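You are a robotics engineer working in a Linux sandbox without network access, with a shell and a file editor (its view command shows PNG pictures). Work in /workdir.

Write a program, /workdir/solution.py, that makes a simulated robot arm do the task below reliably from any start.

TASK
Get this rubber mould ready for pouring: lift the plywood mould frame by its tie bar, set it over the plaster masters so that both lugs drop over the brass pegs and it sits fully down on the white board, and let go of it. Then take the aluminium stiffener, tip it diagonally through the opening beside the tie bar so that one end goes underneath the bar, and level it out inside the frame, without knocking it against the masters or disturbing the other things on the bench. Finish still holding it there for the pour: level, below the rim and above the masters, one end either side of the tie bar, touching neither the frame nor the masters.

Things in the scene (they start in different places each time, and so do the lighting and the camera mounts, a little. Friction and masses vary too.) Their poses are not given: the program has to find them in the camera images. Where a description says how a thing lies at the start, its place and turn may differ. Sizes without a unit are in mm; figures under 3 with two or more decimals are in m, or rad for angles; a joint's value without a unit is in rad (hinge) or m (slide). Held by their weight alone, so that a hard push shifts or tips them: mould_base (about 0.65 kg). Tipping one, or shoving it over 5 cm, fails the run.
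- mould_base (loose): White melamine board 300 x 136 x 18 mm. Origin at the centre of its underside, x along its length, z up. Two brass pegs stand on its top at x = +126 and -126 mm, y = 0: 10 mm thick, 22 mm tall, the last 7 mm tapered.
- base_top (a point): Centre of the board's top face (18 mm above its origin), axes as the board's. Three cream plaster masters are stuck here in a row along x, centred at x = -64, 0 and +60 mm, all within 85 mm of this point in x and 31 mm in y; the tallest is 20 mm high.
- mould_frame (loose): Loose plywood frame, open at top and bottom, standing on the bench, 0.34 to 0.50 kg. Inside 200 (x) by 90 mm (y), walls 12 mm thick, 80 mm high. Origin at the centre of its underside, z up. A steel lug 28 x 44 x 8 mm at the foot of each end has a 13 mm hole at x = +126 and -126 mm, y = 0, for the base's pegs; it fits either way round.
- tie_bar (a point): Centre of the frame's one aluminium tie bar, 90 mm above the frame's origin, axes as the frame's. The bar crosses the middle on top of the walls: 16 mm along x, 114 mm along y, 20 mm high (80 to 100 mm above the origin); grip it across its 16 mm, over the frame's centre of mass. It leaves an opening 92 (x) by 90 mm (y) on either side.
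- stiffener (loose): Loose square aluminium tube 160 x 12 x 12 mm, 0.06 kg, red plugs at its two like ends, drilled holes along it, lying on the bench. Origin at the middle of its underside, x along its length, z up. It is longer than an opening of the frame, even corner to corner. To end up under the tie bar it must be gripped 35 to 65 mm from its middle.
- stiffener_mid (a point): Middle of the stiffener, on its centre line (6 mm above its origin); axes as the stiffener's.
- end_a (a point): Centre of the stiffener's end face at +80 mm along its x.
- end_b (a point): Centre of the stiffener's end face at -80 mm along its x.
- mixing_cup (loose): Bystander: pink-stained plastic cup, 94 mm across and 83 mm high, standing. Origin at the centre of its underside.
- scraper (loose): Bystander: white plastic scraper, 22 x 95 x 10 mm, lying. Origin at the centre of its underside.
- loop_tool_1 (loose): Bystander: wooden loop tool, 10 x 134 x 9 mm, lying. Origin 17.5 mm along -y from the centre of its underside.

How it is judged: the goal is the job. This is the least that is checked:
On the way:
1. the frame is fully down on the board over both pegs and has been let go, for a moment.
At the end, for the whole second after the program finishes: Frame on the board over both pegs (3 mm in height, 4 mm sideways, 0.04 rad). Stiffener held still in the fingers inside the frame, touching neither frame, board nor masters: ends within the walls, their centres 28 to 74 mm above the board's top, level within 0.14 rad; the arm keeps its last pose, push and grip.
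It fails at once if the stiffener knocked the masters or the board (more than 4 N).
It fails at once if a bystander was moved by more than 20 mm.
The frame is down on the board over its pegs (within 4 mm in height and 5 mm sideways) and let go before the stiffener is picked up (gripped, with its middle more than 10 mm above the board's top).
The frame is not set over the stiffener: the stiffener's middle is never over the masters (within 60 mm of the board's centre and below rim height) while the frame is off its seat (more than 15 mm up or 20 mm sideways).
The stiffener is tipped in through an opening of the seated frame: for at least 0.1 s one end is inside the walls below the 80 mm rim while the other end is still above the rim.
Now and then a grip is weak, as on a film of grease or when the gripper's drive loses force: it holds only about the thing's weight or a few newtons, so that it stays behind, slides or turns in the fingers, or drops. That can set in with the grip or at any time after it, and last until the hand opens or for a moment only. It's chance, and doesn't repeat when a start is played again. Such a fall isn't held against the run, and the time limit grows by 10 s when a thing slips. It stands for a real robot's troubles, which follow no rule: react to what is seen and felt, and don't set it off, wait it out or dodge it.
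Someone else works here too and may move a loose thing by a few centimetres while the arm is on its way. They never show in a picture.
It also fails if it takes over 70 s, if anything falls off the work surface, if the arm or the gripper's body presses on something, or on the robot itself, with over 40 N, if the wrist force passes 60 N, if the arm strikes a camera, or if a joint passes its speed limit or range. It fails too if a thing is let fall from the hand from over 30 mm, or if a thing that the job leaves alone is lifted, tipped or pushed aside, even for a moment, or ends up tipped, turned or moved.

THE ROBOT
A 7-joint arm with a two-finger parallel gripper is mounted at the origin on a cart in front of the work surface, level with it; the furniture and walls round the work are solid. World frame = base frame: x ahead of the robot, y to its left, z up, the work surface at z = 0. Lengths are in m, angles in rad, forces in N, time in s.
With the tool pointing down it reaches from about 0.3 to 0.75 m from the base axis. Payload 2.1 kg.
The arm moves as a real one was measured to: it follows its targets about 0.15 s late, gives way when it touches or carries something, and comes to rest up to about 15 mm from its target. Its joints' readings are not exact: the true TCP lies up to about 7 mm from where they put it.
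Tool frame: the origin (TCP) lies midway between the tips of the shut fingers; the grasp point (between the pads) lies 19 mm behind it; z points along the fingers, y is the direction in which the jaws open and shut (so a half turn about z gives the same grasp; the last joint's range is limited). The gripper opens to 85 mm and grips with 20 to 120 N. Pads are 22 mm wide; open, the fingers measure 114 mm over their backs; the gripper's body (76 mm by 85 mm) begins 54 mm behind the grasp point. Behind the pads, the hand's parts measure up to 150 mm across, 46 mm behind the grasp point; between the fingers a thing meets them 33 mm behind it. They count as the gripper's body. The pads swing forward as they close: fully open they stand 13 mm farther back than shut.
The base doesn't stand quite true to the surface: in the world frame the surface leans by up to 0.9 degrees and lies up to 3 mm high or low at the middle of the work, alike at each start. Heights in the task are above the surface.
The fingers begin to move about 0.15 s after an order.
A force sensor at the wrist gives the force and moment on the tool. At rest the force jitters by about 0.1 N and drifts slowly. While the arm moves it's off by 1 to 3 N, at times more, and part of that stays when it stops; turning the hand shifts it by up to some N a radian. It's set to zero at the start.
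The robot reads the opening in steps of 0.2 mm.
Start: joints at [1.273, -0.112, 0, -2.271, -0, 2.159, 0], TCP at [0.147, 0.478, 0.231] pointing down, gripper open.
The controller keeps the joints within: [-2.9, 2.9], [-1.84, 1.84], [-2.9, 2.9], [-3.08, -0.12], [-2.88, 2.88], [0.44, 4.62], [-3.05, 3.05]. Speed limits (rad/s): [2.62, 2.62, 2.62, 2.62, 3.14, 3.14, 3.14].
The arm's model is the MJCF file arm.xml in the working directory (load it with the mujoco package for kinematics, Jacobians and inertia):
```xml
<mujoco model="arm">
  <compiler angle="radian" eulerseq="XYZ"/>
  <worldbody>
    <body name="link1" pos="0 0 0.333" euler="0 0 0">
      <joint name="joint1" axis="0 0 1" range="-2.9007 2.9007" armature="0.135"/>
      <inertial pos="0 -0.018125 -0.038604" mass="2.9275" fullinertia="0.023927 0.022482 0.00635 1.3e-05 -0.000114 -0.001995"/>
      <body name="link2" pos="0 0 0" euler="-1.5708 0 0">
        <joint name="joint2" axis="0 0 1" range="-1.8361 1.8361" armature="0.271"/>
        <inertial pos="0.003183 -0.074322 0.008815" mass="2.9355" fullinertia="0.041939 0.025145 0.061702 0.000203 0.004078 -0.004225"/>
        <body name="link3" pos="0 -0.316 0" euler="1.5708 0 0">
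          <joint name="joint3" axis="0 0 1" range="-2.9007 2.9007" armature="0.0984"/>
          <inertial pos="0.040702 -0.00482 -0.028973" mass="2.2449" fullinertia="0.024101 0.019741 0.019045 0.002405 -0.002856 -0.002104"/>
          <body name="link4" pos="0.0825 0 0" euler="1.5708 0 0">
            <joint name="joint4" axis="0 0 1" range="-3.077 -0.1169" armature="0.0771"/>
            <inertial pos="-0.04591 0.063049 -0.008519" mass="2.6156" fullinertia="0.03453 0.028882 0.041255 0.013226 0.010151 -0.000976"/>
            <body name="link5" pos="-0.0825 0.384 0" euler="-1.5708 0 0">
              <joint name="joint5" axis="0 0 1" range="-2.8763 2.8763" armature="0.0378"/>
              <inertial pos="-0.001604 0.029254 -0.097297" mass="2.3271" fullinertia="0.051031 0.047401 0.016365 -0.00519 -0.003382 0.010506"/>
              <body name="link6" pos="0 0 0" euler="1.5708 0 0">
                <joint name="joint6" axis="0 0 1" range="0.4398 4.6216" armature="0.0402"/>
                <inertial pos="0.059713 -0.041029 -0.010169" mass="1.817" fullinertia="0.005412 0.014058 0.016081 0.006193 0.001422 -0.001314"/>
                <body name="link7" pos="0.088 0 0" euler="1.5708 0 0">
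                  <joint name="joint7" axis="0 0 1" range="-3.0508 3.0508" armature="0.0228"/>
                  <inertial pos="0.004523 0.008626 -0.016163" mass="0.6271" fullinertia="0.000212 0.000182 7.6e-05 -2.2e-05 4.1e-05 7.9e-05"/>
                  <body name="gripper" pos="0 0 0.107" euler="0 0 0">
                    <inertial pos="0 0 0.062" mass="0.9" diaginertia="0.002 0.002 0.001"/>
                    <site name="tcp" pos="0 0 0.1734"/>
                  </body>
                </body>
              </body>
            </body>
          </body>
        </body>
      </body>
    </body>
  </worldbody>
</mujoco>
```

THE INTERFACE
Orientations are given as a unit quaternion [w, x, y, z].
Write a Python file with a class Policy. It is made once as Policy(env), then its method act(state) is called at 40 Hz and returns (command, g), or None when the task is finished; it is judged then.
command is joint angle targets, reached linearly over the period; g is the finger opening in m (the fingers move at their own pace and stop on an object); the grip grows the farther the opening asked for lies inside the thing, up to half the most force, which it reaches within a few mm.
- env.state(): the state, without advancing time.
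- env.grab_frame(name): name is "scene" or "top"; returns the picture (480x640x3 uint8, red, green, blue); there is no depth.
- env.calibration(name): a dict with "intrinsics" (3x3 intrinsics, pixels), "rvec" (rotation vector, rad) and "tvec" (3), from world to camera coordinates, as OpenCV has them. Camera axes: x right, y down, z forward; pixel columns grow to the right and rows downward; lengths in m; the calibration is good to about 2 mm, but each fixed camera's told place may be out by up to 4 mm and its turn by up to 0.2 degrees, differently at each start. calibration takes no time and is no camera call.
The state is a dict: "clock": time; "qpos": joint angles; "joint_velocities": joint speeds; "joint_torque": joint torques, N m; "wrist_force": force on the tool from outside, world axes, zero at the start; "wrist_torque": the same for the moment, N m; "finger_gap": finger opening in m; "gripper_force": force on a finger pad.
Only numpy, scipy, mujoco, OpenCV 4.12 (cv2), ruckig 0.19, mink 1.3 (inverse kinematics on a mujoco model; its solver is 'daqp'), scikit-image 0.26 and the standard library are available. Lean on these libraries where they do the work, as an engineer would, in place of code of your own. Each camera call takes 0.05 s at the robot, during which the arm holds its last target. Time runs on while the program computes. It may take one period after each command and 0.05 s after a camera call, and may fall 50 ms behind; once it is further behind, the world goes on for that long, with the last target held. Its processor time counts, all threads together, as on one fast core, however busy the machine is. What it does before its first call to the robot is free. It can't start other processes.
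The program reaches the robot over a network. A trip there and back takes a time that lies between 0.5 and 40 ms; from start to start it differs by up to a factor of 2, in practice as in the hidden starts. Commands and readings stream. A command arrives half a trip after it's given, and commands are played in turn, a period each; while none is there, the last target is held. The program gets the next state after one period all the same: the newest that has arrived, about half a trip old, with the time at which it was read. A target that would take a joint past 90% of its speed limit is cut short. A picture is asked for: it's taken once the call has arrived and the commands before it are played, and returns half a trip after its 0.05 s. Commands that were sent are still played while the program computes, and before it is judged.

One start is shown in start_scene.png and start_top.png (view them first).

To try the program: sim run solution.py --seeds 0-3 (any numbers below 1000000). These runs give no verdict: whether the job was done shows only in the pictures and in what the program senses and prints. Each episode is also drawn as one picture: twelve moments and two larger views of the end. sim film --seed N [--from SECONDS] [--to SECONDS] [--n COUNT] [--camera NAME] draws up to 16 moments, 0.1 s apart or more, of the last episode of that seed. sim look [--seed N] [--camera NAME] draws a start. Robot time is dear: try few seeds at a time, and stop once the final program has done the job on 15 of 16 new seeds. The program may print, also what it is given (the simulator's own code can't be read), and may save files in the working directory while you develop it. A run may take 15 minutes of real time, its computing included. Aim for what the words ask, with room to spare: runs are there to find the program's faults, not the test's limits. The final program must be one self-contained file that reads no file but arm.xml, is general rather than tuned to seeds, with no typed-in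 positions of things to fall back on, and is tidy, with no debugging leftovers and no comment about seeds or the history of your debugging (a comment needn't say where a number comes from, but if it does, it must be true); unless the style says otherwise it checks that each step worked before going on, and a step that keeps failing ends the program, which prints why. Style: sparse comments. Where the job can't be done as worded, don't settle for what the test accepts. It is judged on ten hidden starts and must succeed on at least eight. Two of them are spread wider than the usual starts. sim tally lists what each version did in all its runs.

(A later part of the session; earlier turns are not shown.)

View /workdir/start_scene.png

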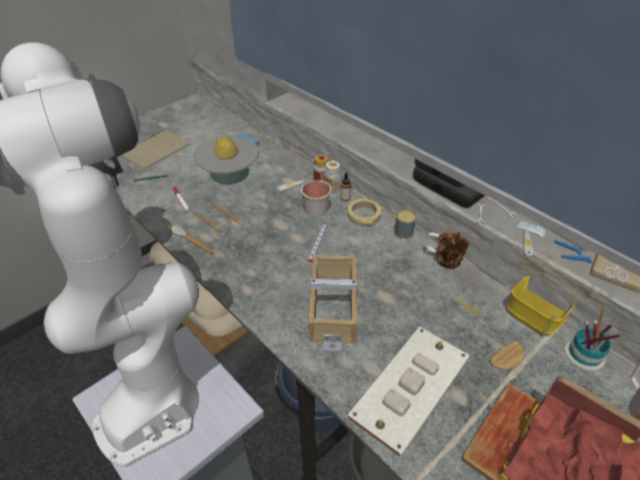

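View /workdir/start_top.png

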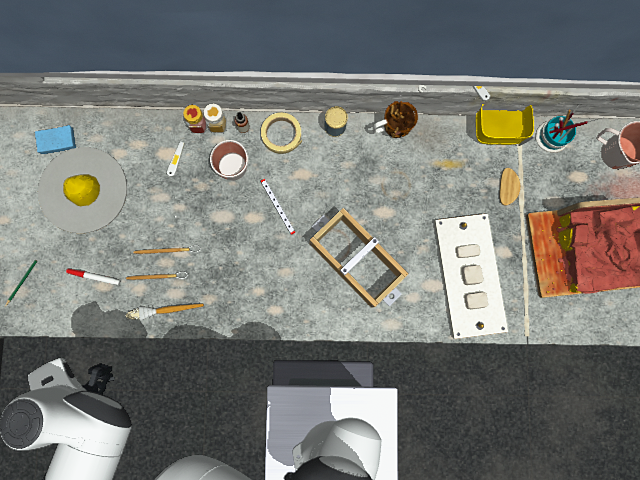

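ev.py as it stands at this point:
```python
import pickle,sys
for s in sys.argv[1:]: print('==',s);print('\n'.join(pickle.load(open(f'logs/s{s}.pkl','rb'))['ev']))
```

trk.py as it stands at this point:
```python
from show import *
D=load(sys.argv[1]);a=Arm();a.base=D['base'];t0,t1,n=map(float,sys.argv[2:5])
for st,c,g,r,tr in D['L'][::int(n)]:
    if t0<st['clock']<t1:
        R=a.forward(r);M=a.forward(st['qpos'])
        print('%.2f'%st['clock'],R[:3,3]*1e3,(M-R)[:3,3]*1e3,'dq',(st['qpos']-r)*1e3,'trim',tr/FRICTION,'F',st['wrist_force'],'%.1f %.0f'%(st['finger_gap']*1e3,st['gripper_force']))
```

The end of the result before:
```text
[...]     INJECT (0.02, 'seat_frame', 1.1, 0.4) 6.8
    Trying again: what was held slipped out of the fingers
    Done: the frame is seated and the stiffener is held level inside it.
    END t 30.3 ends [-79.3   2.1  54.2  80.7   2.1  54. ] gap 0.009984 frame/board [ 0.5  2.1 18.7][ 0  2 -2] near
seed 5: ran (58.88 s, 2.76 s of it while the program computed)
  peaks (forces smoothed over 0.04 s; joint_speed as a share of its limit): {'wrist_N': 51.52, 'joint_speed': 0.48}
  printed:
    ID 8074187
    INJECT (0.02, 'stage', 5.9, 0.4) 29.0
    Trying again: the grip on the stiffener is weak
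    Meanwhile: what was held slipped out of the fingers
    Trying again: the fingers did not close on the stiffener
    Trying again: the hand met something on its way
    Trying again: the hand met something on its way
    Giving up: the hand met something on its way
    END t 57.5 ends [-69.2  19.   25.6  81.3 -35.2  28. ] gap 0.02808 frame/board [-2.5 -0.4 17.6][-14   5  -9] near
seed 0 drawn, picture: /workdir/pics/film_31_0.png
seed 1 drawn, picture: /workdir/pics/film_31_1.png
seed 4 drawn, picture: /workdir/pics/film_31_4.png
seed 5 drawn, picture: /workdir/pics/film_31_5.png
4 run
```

```bash
cd /workdir; python ev.py 0 4 5 | grep -v -e '  board' -e fingers | cut -c1-170; python ev.py 1 | grep -A14 INJECT; cat > gf.py <<'E'
import pickle,sys,numpy as np
for s in sys.argv[1:]:
  L=pickle.load(open(f'logs/s{s}.pkl','rb'))['L'];p=None;o=[]
  for l in L:
    st=l[0];k=(round(st['finger_gap']*1e3),round(st['gripper_force']/15)*15)
    if l[2]<.015 and k[0]<17 and k!=p: o.append('%.2f:%.1f/%.0f'%(st['clock'],st['finger_gap']*1e3,st['gripper_force']))
    p=k
  print(s,' '.join(o))
E
python gf.py 0 1 4 5
```

View /workdir/pics/film_31_5.png

```text
== 0
0.0 pick_frame
2.8   frame [-0.  -0.  -0.1][-1  3 -1] 0.93
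3.9   frame [-0.   0.1 -0. ][ 0  0 -1] 0.92
5.8   heldframe [-3.1  1.7  0.1][23  6 19] 0.88 grip [ 1.9 -4.3 70.2] z 72.2 Fz -3.5
5.8 seat_frame
7.6 aim_frame
8.1   heldframe [4.1 1.  0.8][ -5 -19   0] 0.91 grip [ 3.  -0.2 69.4] z 72.4 Fz -3.5
9.4   heldframe [-1.2 -0.1 -0.1][ 2  2 -1] 0.88 grip [ 2.9 -1.4 69.4] z 51.0 Fz -3.4
10.0   heldframe [0.3 0.  0.2][ 0 -2  0] 0.89 grip [ 2.9 -1.1 69.2] z 51.0 Fz -3.4
11.6   stopped at [ 452.9 -245.6   89.4] [-2.5 -0.1  5.7]
11.7   heldframe [ 0.7  0.4 -0.5][ 3  1 -2] 0.89 grip [ 3.3 -0.4 69.7] z 19.5 Fz 9.8
13.1 pick_tube
16.2   seated? [-2.   0.2 18.1][ 0  0 -4] 0.97
17.7   stopped at [441.4 314.3   0.6] [-1.6 -2.6  6.2]
18.9 insert_tube
18.9 bring_tube
19.1 recover
19.1 put_tube_back
19.1   heldtube [-0.3 -3.4  1.8][ 0 -3  0] score 2.9 tilt 0.00 off 50 stage None 
22.7   anyframe [ 452.6 -244.1   18.8][  -7    3 2941] 0.0049475273151888535
22.7   anytube [490.4 302.3   5.9][   0    0 2850] in frame [  71.9 -543.   -11.8][ -1  -5 -91]
22.7 pick_tube
25.9   seated? [-2.   0.2 18.1][ 0  0 -4] 0.96
27.3   stopped at [442.  316.7   0.6] [-0.7 -2.5  5.4]
28.3 insert_tube
28.3 bring_tube
29.1   heldtube [ 0.2 -2.6  1.6][0 2 0] score 2.9 tilt 0.00 off 49 stage None 
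32.8   heldtube [-2.8 -3.5  0.8][ 0 -2  1] score 2.9 tilt 0.00 off 52 stage None 
32.8   frame [-0.1 -0.3  0.4][-1  1  0] 0.91
34.6   heldtube [ 0.1 -0.5 -0.1][0 8 4] score 1.9 tilt 0.01 off 52 stage 1.0 [1.2 0.4 0.5][3 8 2]
34.6   frame [ 0.1 -0.1  0. ][ 1  0 -1] 0.90
36.8   heldtube [ 0.2 -0.4 -0.2][0 2 3] score 1.9 tilt 0.01 off 52 stage 3.0 [-0.3  0.  -0.2][0 4 0]
38.6   heldtube [ 0.6  1.2 -0.2][0 3 1] score 3.0 tilt 0.01 off 51 stage 4.5 [ 0.2  1.5 -1.7][-1  1 -1]
39.3 INJECT
39.5 recover
39.5 put_tube_back
39.5   heldtube [ 0.4  0.5 -0.3][0 9 3] score 2.9 tilt 0.02 off 51 stage 5.1 [2.9 1.  0.3][  1 -13  -1]
46.9   heldtube [ 1.8 -1.   0.4][  0 -14   0] score 2.9 tilt 0.01 off 49 stage 0.0 [  12.8 -545.9  110.4][-17 493 -82]
52.6   anyframe [ 452.6 -244.1   18.7][  -7    3 2941] 0.004932556588969097
52.6   anytube [492.8 306.5   5.8][   0    0 2875] in frame [  70.5 -547.6  -11.8][ -2  -5 -66]
52.6 pick_tube
55.7   seated? [-2.   0.2 18.1][ 0  0 -4] 0.96
57.2   stopped at [444.4 319.6   0.7] [-1.2 -2.6  6.3]
58.4 insert_tube
58.4 bring_tube
59.1 recover
59.1 put_tube_back
59.1   heldtube [ 1.6 -1.6 -0.8][  0 -23  -1] score 2.8 tilt 0.02 off 47 stage None 
63.6   anyframe [ 452.6 -244.1   18.8][  -7    3 2941] 0.004975932729434142
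63.6   anytube [492.9 310.2   5.9][   0    0 2898] in frame [  71.2 -551.2  -11.7][ -2  -5 -43]
63.6 pick_tube
66.7   seated? [-2.   0.2 18.1][ 0  0 -4] 0.97
68.2   stopped at [443.7 322.2   0.8] [ 0.1 -1.8  4.3]
69.4 insert_tube
69.4 bring_tube
70.4   heldtube [ 0.2 -2.2  1.1][0 0 0] score 3.0 tilt 0.00 off 49 stage None 
74.1   heldtube [-2.8 -4.   0.7][ 0 -2  1] score 2.9 tilt 0.00 off 52 stage None 
74.1   frame [-0.1 -0.3  0.4][-2  1  0] 0.90
76.0   heldtube [-0.  -0.5 -0. ][ 0 11  4] score 1.9 tilt 0.01 off 52 stage 1.0 [ 0.7  0.6 -0.1][2 9 2]
76.0   frame [ 0.1 -0.1  0. ][ 1  0 -1] 0.90
78.2   heldtube [ 0.  -0.9  0.1][0 0 3] score 1.9 tilt 0.01 off 52 stage 3.0 [-0.3 -0.6  0.2][0 1 0]
80.0   heldtube [0.8 1.2 0. ][0 5 2] score 2.9 tilt 0.01 off 51 stage 4.5 [ 0.3  2.  -1.5][-1  8  2]
81.8   heldtube [ 0.7  2.2 -0. ][0 3 0] score 3.0 tilt 0.02 off 50 stage 6.0 [ 1.8  2.7 -0.5][ 0 -4 -5]
81.8   frame [0.1 0.2 0. ][0 0 2] 0.89
== 4
0.0 pick_frame
2.6   frame [ 0.1 -0.1 -0.1][-2  1  4] 0.98
3.7   frame [-0.  -0.   0.1][0 0 0] 0.97
5.4   heldframe [-6.7  2.7 -0.3][22  8 14] 0.90 grip [ 2.3 -7.9 70.2] z 71.0 Fz -5.1
5.4 seat_frame
6.7 INJECT
7.2 aim_frame
7.5 recover
11.3   anyframe [ 565.7 -217.    18.9][  -4   25 2973] 0.017123878494407854
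11.3   anytube [425.1 316.8   6.1][    0     0 -2249] in frame [ 228.4 -502.6   -3.5][ -17    5 1061]
11.3 pick_tube
14.0   seated? [ 0.6  2.8 18.1][ 0  1 -2] 0.91
15.5   stopped at [392.8 277.4   2.4] [-3.3 -1.8  9. ]
16.7 insert_tube
16.7 bring_tube
17.7   heldtube [-0.3 -4.7  0.5][ 0 -2  1] score 1.9 tilt 0.00 off 49 stage None 
20.9   heldtube [-1.5 -0.7 -0.5][ 0 -6  1] score 2.9 tilt 0.01 off 51 stage None 
20.9   frame [-0.2 -0.9  0.5][-1  1  2] 0.79
23.2   heldtube [ 0.6 -1.4  0. ][0 5 3] score 1.9 tilt 0.00 off 50 stage 1.0 [-0.7 -0.8 -0.4][1 5 2]
23.2   frame [0.1 0.  0. ][ 1  0 -2] 0.77
25.5   heldtube [-0.6 -0.1  0.3][0 6 2] score 2.0 tilt 0.00 off 51 stage 3.0 [ 0.1 -0.1 -0.3][-1  3  1]
27.7   heldtube [2.2 0.9 0.3][ 0 -1  0] score 2.9 tilt 0.00 off 49 stage 4.5 [ 1.4  1.6 -1. ][ 1 -1  1]
29.8   heldtube [0.4 2.2 0.4][0 1 0] score 2.9 tilt 0.00 off 48 stage 6.0 [0.8 2.2 0.2][0 1 0]
29.8   frame [0.1 0.2 0.1][1 0 0] 0.76
== 5
0.0 pick_frame
3.2   frame [-0.   0.6  0.1][ 5  2 -1] 0.98
4.3   frame [-0.  -0.   0.1][0 0 1] 0.98
6.2   heldframe [-4.9  1.8 -0.6][10  5 10] 0.97 grip [ 2.3 -4.2 70.9] z 71.7 Fz -3.7
6.2 seat_frame
7.7 aim_frame
8.2   heldframe [ 3.   1.6 -1.2][ 5 -5  6] 0.94 grip [ 3.9 -1.3 72.1] z 70.1 Fz -3.6
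9.5   heldframe [-0.2  0.4 -0.9][ 2  2 -1] 0.89 grip [ 4.4 -1.5 73. ] z 48.4 Fz -3.8
11.1   stopped at [454.9  38.1  89.2] [-2.2 -0.7  6. ]
11.2   heldframe [ 0.3 -1.2  1.2][-4  0 -3] 0.86 grip [ 3.1 -1.1 71.9] z 17.1 Fz 9.7
12.6 pick_tube
15.2   seated? [-0.5  2.  18.2][ 0  0 -2] 0.82
16.6   stopped at [521.7 224.5   4.8] [-1.9 -1.5  7.1]
17.6 insert_tube
17.6 bring_tube
18.6   heldtube [-0.6 -2.4  0. ][ 0 -1  0] score 2.0 tilt 0.00 off 52 stage None 
21.4   heldtube [ 2.  -3.7  2.2][ 0 -5  2] score 2.9 tilt 0.01 off 50 stage None 
21.4   frame [ 0.4  0.1 -0.2][-2  0  2] 0.79
23.4   heldtube [-0.3  0.5  0.6][0 0 2] score 2.9 tilt 0.01 off 50 stage 1.0 [0.2 0.1 1.2][0 3 0]
23.4   frame [ 0.1 -0.2 -0. ][0 0 0] 0.78
25.7   heldtube [ 1.7 -0.   0.3][0 3 2] score 2.9 tilt 0.00 off 48 stage 3.0 [ 0.8 -0.3  0.1][0 5 1]
27.5   heldtube [-0.5  0.7 -0.1][0 1 0] score 2.0 tilt 0.00 off 49 stage 4.5 [ 0.   1.1 -1.2][ 1 -5  5]
29.0 INJECT
29.2 recover
29.2 put_tube_back
29.2   heldtube [ 2.   0.4 -3.6][  0 -78   0] score 1.6 tilt 0.08 off 47 stage 6.0 [ 2.8  0.4 -4. ][  0 -75  -2]
33.0   anyframe [453.7  39.4  17.2][ -10  -13 3053] 0.0109400743609602
33.0   anytube [449.   36.7  43.4][  -9    0 3030] in frame [ 4.2  2.9 26.3][  9  -1 -23]
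33.0 pick_tube
36.9   seated? [-1.2  1.3 17.9][ 0  0 -5] 0.85
38.0   stopped at [398.   42.3  55.5] [-1.2 -0.1  6.2]
38.6 recover
42.0   anyframe [453.7  39.   17.3][  4  -7 -89] 0.008003368240348509
42.0   anytube [451.4  49.5  43.8][   5   23 -463] in frame [-3.  10.3 26.5][  -1   29 -374]
42.0 pick_tube
44.8   stopped at [404.7  70.8 101.6] [-10.4  -3.9  29.2]
44.8 recover
47.8   anyframe [458.6  41.9  17. ][  -9  -20 3032] 0.014561449227518316
47.8   anytube [453.8  49.8  44.1][   5   21 -470] in frame [ 5.4 -7.8 27.1][ -33  -15 2780]
47.8 pick_tube
51.2   stopped at [407.3  71.2 102.1] [-7.8  1.1 30.5]
51.2 recover
54.2   anyframe [462.9  42.3  17.3][  -8  -20 3009] 0.014177922400818705
54.2   anytube [457.8  50.8  44.1][   4   16 -477] in frame [ 6.1 -8.1 26.8][ -25  -16 2796]
54.2 pick_tube
57.5   stopped at [411.9  72.7 102.1] [-6.2  1.2 25.9]
21.9 INJECT
22.1 recover
22.1 put_tube_back
24.0   heldtube [ 1.5 -4.2 -4.3][  0 -89   3] score 2.8 tilt 0.08 off 49 stage None 
26.6 fingers
29.9   anyframe [543.3  37.2  17.9][  9  -4 177] 0.009714882043650449
29.9   board [-0. -0.  0.][0 0 0] 0.97 frame/board [-0.4 -0.2 18.1][ 8 -5 -2]
29.9   anytube [547.4 195.7   6. ][   0    0 2917] in frame [ 32.  155.2 -13.3][   5   13 2740]
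29.9 pick_tube
33.0   board [ 0. -0. -0.][0 0 0] 0.97 frame/board [-0.5 -0.2 18.1][ 8 -5 -2]
33.0   seated? [-0.4 -0.5 18.1][ 0  1 -2] 0.93
34.4   stopped at [497.5 206.5   4. ] [-4.5 -1.3  9.2]
35.0 fingers
35.5 insert_tube
35.5 bring_tube
0 4.53:15.3/59 18.78:15.0/0 18.81:11.4/19 18.83:9.8/63 19.06:11.2/27 19.24:9.8/65 28.18:15.0/0 28.21:11.4/20 28.23:10.0/63 39.52:11.2/28 39.71:11.9/3 58.32:15.0/0 58.34:11.4/19 58.37:9.8/63 59.07:11.4/18 59.25:9.8/64 69.28:13.7/0 69.30:10.5/45 69.33:9.8/62
1 5.35:15.3/58 18.74:15.0/0 18.77:11.4/20 18.79:9.8/62 22.09:11.2/28 22.12:11.9/8 22.14:11.9/3 35.42:15.0/0 35.44:11.4/21 35.47:10.0/63
4 4.38:15.8/31 4.40:15.3/58 7.41:16.4/0 7.43:12.8/0 7.46:9.2/0 7.48:5.5/0 16.58:16.2/0 16.61:12.5/8 16.63:10.0/63
5 4.94:15.3/58 17.50:15.0/0 17.52:11.4/20 17.55:10.0/62 29.63:15.3/0 29.66:11.7/0 29.68:8.0/0 38.40:15.9/0 38.42:12.2/1 38.45:8.9/37 38.48:6.7/58 38.50:3.1/0 38.52:0.6/0 38.55:0.2/0
```

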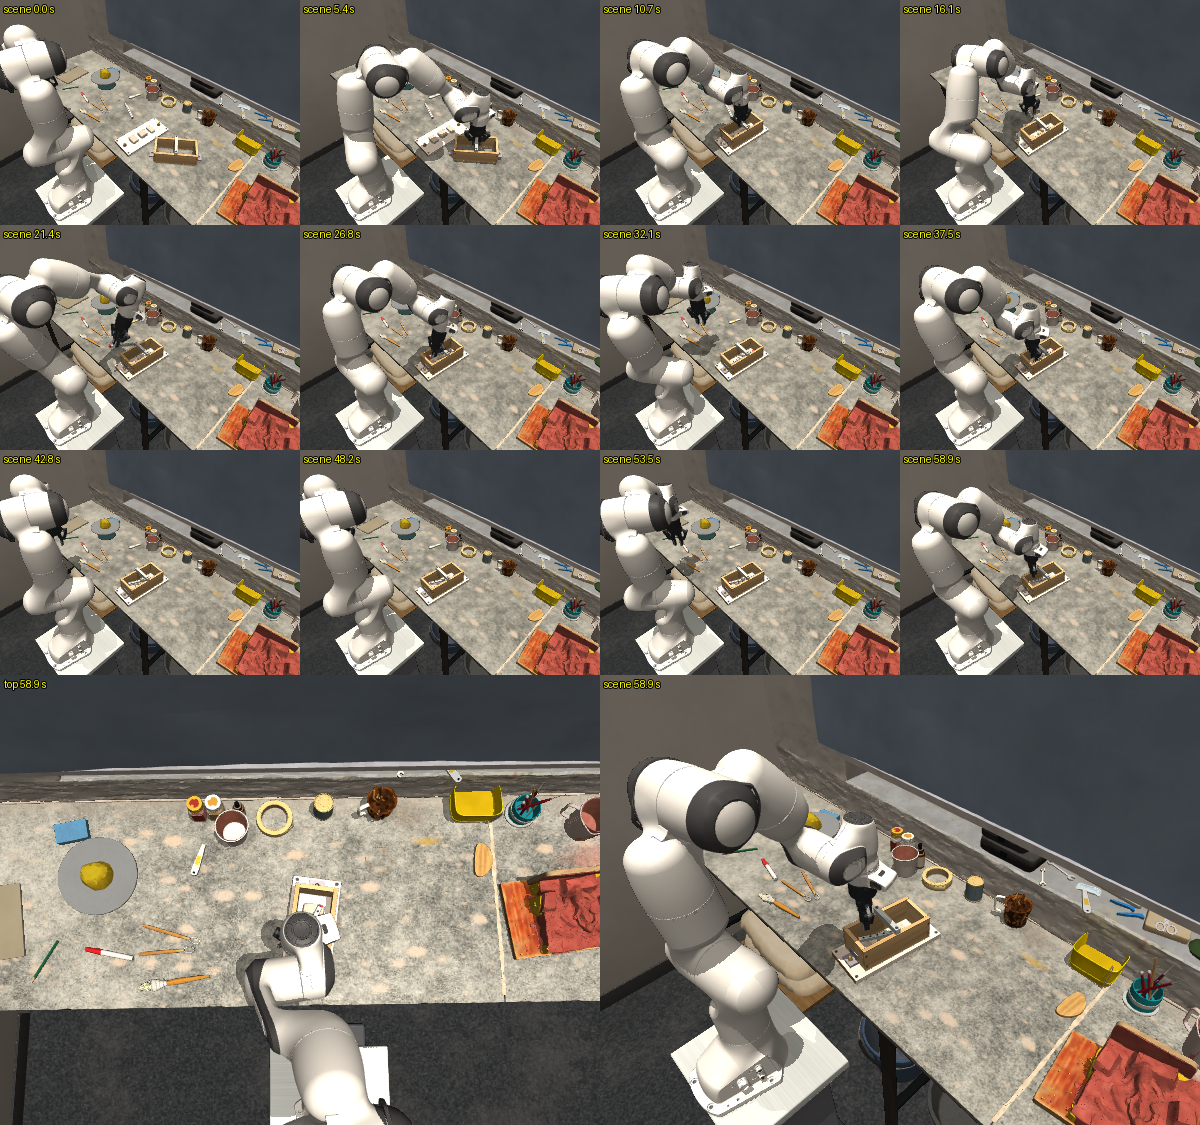

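```bash
cd /workdir; python gf.py 2 3 6 7 8 10 11; python - <<'E'
import pickle,numpy as np
np.set_printoptions(precision=2,suppress=True,linewidth=200)
L=pickle.load(open('logs/s0.pkl','rb'))['L']
for l in L:
    s=l[0]
    if 18.75<s['clock']<19.45 or 58.9<s['clock']<59.45: print('%.2f %.1f %.0f g=%.3f'%(s['clock'],s['finger_gap']*1e3,s['gripper_force'],l[2]),s['wrist_force'])
E
python trk.py 5 37.4 38.6 3
```

```text
2 5.97:15.3/59 21.23:15.0/0 21.25:11.4/19 21.27:9.8/61
3 6.73:15.3/58 21.75:13.7/0 21.77:10.3/45 21.80:9.8/63
6 5.08:15.6/29 5.11:15.3/59 20.09:16.2/0 20.12:12.5/1 20.14:9.8/63
7 5.17:15.3/59 20.91:15.0/0 20.93:11.4/18 20.96:9.8/62
8 5.41:15.3/59 21.22:15.0/0 21.24:11.4/19 21.27:9.8/62
10 4.51:15.3/59 19.31:15.0/0 19.33:11.4/16 19.36:9.8/62 19.61:11.2/27 19.63:11.2/20 19.81:9.7/64
11 5.19:15.6/27 5.22:15.3/59 20.49:16.2/0 20.52:12.5/8 20.54:9.8/63
18.76 18.7 0 g=0.000 [ 0.86 -1.31  0.06]
18.78 15.0 0 g=0.000 [ 0.68 -1.86  0.49]
18.81 11.4 19 g=0.000 [-0.04 -2.76  7.45]
18.83 9.8 63 g=0.000 [ 0.69 -0.84 -0.21]
18.86 9.8 63 g=0.000 [ 0.88 -1.16  0.05]
18.88 9.8 63 g=0.000 [ 1.33 -1.49 -0.21]
18.91 9.8 63 g=0.000 [ 1.23 -1.48 -0.74]
18.93 9.8 63 g=0.000 [ 0.94 -1.42 -0.61]
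18.96 9.8 63 g=0.000 [ 1.09 -1.61 -0.6 ]
18.98 9.8 63 g=0.000 [ 0.99 -1.69 -0.83]
19.01 9.8 63 g=0.000 [ 0.78 -1.54 -0.62]
19.03 9.8 63 g=0.000 [ 1.06 -1.45 -0.46]
19.06 11.2 27 g=0.000 [ 0.98 -1.72 -0.25]
19.24 9.8 65 g=0.000 [ 0.54 -1.01 -0.74]
19.27 9.8 64 g=0.000 [ 0.56 -1.11 -0.52]
19.29 9.8 64 g=0.000 [ 0.8  -1.34 -0.14]
19.32 9.8 64 g=0.000 [ 1.02 -1.5   0.02]
19.34 9.8 64 g=0.000 [ 0.9  -1.38  1.5 ]
19.37 9.8 64 g=0.000 [ 1.08 -1.22  2.26]
19.39 9.8 64 g=0.000 [ 1.63 -0.81  0.74]
19.42 9.8 64 g=0.000 [ 1.06 -1.33  0.53]
19.44 9.8 64 g=0.000 [ 0.53 -1.23 -0.07]
58.92 9.8 62 g=0.000 [ 1.68 -0.78  0.4 ]
58.94 9.8 63 g=0.000 [ 1.31 -0.95  0.54]
58.97 9.8 63 g=0.000 [ 0.65 -1.27  1.01]
58.99 9.8 62 g=0.000 [ 1.29 -0.78  1.41]
59.02 9.8 62 g=0.000 [ 0.86 -1.12  1.82]
59.04 9.8 62 g=0.000 [ 0.97 -1.18  1.35]
59.07 11.4 18 g=0.000 [ 1.01 -1.2   0.82]
59.25 9.8 64 g=0.000 [ 1.02 -1.1  -0.48]
59.27 9.8 64 g=0.000 [ 1.19 -0.9  -0.3 ]
59.30 9.8 64 g=0.000 [ 0.95 -1.1  -0.76]
59.33 9.8 64 g=0.000 [ 1.06 -1.3  -0.49]
59.35 9.8 64 g=0.000 [ 0.93 -1.16 -0.22]
59.38 9.8 64 g=0.000 [ 0.95 -1.28 -0.7 ]
59.40 9.8 64 g=0.000 [ 0.71 -1.08 -0.7 ]
59.42 9.8 64 g=0.000 [ 0.13 -1.16 -1.13]
37.45 [399.2  42.3  72.3] [-2.3 -0.3  1.8] dq [  0.2  -8.3  -0.2  -0.2   0.8 -15.7  -0.5] trim [-0.2 -1.2  0.6  0.3 -0.2 -0.1  0.4] F [ 0.3 -0.4  0.1] 27.9 0
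37.52 [399.2  42.3  70. ] [-2.4 -0.3  1.9] dq [  0.2  -8.6  -0.3  -0.1   0.9 -16.9  -0.6] trim [-0.2 -1.2  0.6  0.3 -0.2 -0.   0.4] F [ 0.8 -0.6  0.6] 27.9 0
37.60 [399.2  42.3  67.8] [-2.3 -0.3  1.8] dq [  0.2  -8.2  -0.3   0.    0.9 -16.3  -0.6] trim [-0.2 -1.1  0.6  0.3 -0.2  0.1  0.4] F [ 0.6 -0.4  0.2] 27.9 0
37.67 [399.2  42.3  65.5] [-2.1 -0.2  1.6] dq [  0.3  -7.4  -0.3   0.1   1.  -15.   -0.7] trim [-0.2 -1.   0.6  0.3 -0.2  0.1  0.4] F [ 0.3 -0.3  0.1] 27.9 0
37.75 [399.2  42.3  63.3] [-2.  -0.2  1.3] dq [  0.3  -6.2  -0.3   0.1   1.1 -13.4  -0.7] trim [-0.2 -0.9  0.6  0.3 -0.2  0.2  0.4] F [ 0.6 -0.6  0.4] 27.9 0
37.83 [399.3  42.3  61. ] [-1.8 -0.2  1. ] dq [  0.3  -5.   -0.3  -0.    0.7 -11.6  -0.8] trim [-0.2 -0.8  0.6  0.3 -0.2  0.2  0.5] F [ 0.5 -0.4 -0.2] 27.9 0
37.90 [399.3  42.3  58.8] [-1.7 -0.2  0.6] dq [ 0.3 -3.9 -0.2 -0.1 -0.1 -9.9 -0.9] trim [-0.2 -0.8  0.6  0.3 -0.2  0.3  0.5] F [ 0.7 -0.2  0.2] 27.9 0
37.98 [399.3  42.3  56.5] [-1.6 -0.1  0.3] dq [ 0.4 -2.9 -0.3 -0.3 -0.3 -8.1 -1. ] trim [-0.3 -0.7  0.6  0.3 -0.2  0.4  0.5] F [ 1.1 -0.1  0.5] 27.9 0
38.05 [398.   42.3  55.5] [ 0.3  0.  -0.1] dq [-0.   0.7  0.   0.   0.   1.6 -0. ] trim [-0.3 -0.7  0.6  0.3 -0.2  0.3  0.5] F [-1.4 -1.6  7. ] 27.9 0
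38.12 [398.   42.3  55.5] [ 0.7  0.  -0.2] dq [-0.1  1.2  0.  -0.   0.   3.8 -0. ] trim [-0.3 -0.7  0.6  0.3 -0.2  0.3  0.5] F [-2.8 -1.6  8.7] 27.9 0
38.20 [398.   42.3  55.5] [ 0.8  0.  -0.1] dq [-0.1  1.1 -0.   0.   0.   3.9 -0. ] trim [-0.3 -0.7  0.6  0.3 -0.2  0.3  0.5] F [-0.2 -1.6  4.3] 27.9 0
38.27 [398.   42.3  55.5] [0.8 0.1 0. ] dq [-0.1  0.9  0.  -0.  -0.   3.9 -0. ] trim [-0.3 -0.7  0.6  0.3 -0.2  0.3  0.5] F [-0.8 -2.   4.6] 27.9 0
38.35 [398.   42.3  55.5] [ 0.8  0.1 -0. ] dq [-0.1  0.9  0.  -0.1 -0.   4.  -0. ] trim [-0.3 -0.7  0.6  0.3 -0.2  0.3  0.5] F [ 0.5 -0.3 -0.1] 23.2 0
38.42 [398.   42.3  55.5] [ 0.8  0.1 -0. ] dq [-0.1  0.9  0.  -0.1  0.   3.9 -0. ] trim [-0.3 -0.7  0.6  0.3 -0.2  0.3  0.5] F [0.5 0.  0.1] 12.2 1
38.50 [398.   42.3  55.5] [ 0.8  0.1 -0. ] dq [-0.1  0.9  0.1 -0.1  0.   3.9 -0. ] trim [-0.3 -0.7  0.6  0.3 -0.2  0.3  0.5] F [ 0.8 -1.1  0.5] 3.1 0
38.58 [398.   42.3  55.5] [ 0.8  0.1 -0.1] dq [-0.2  0.9  0.1 -0.1 -0.   3.9 -0. ] trim [-0.3 -0.7  0.6  0.3 -0.2  0.3  0.5] F [ 1.  -0.6  0.1] 0.0 0
```

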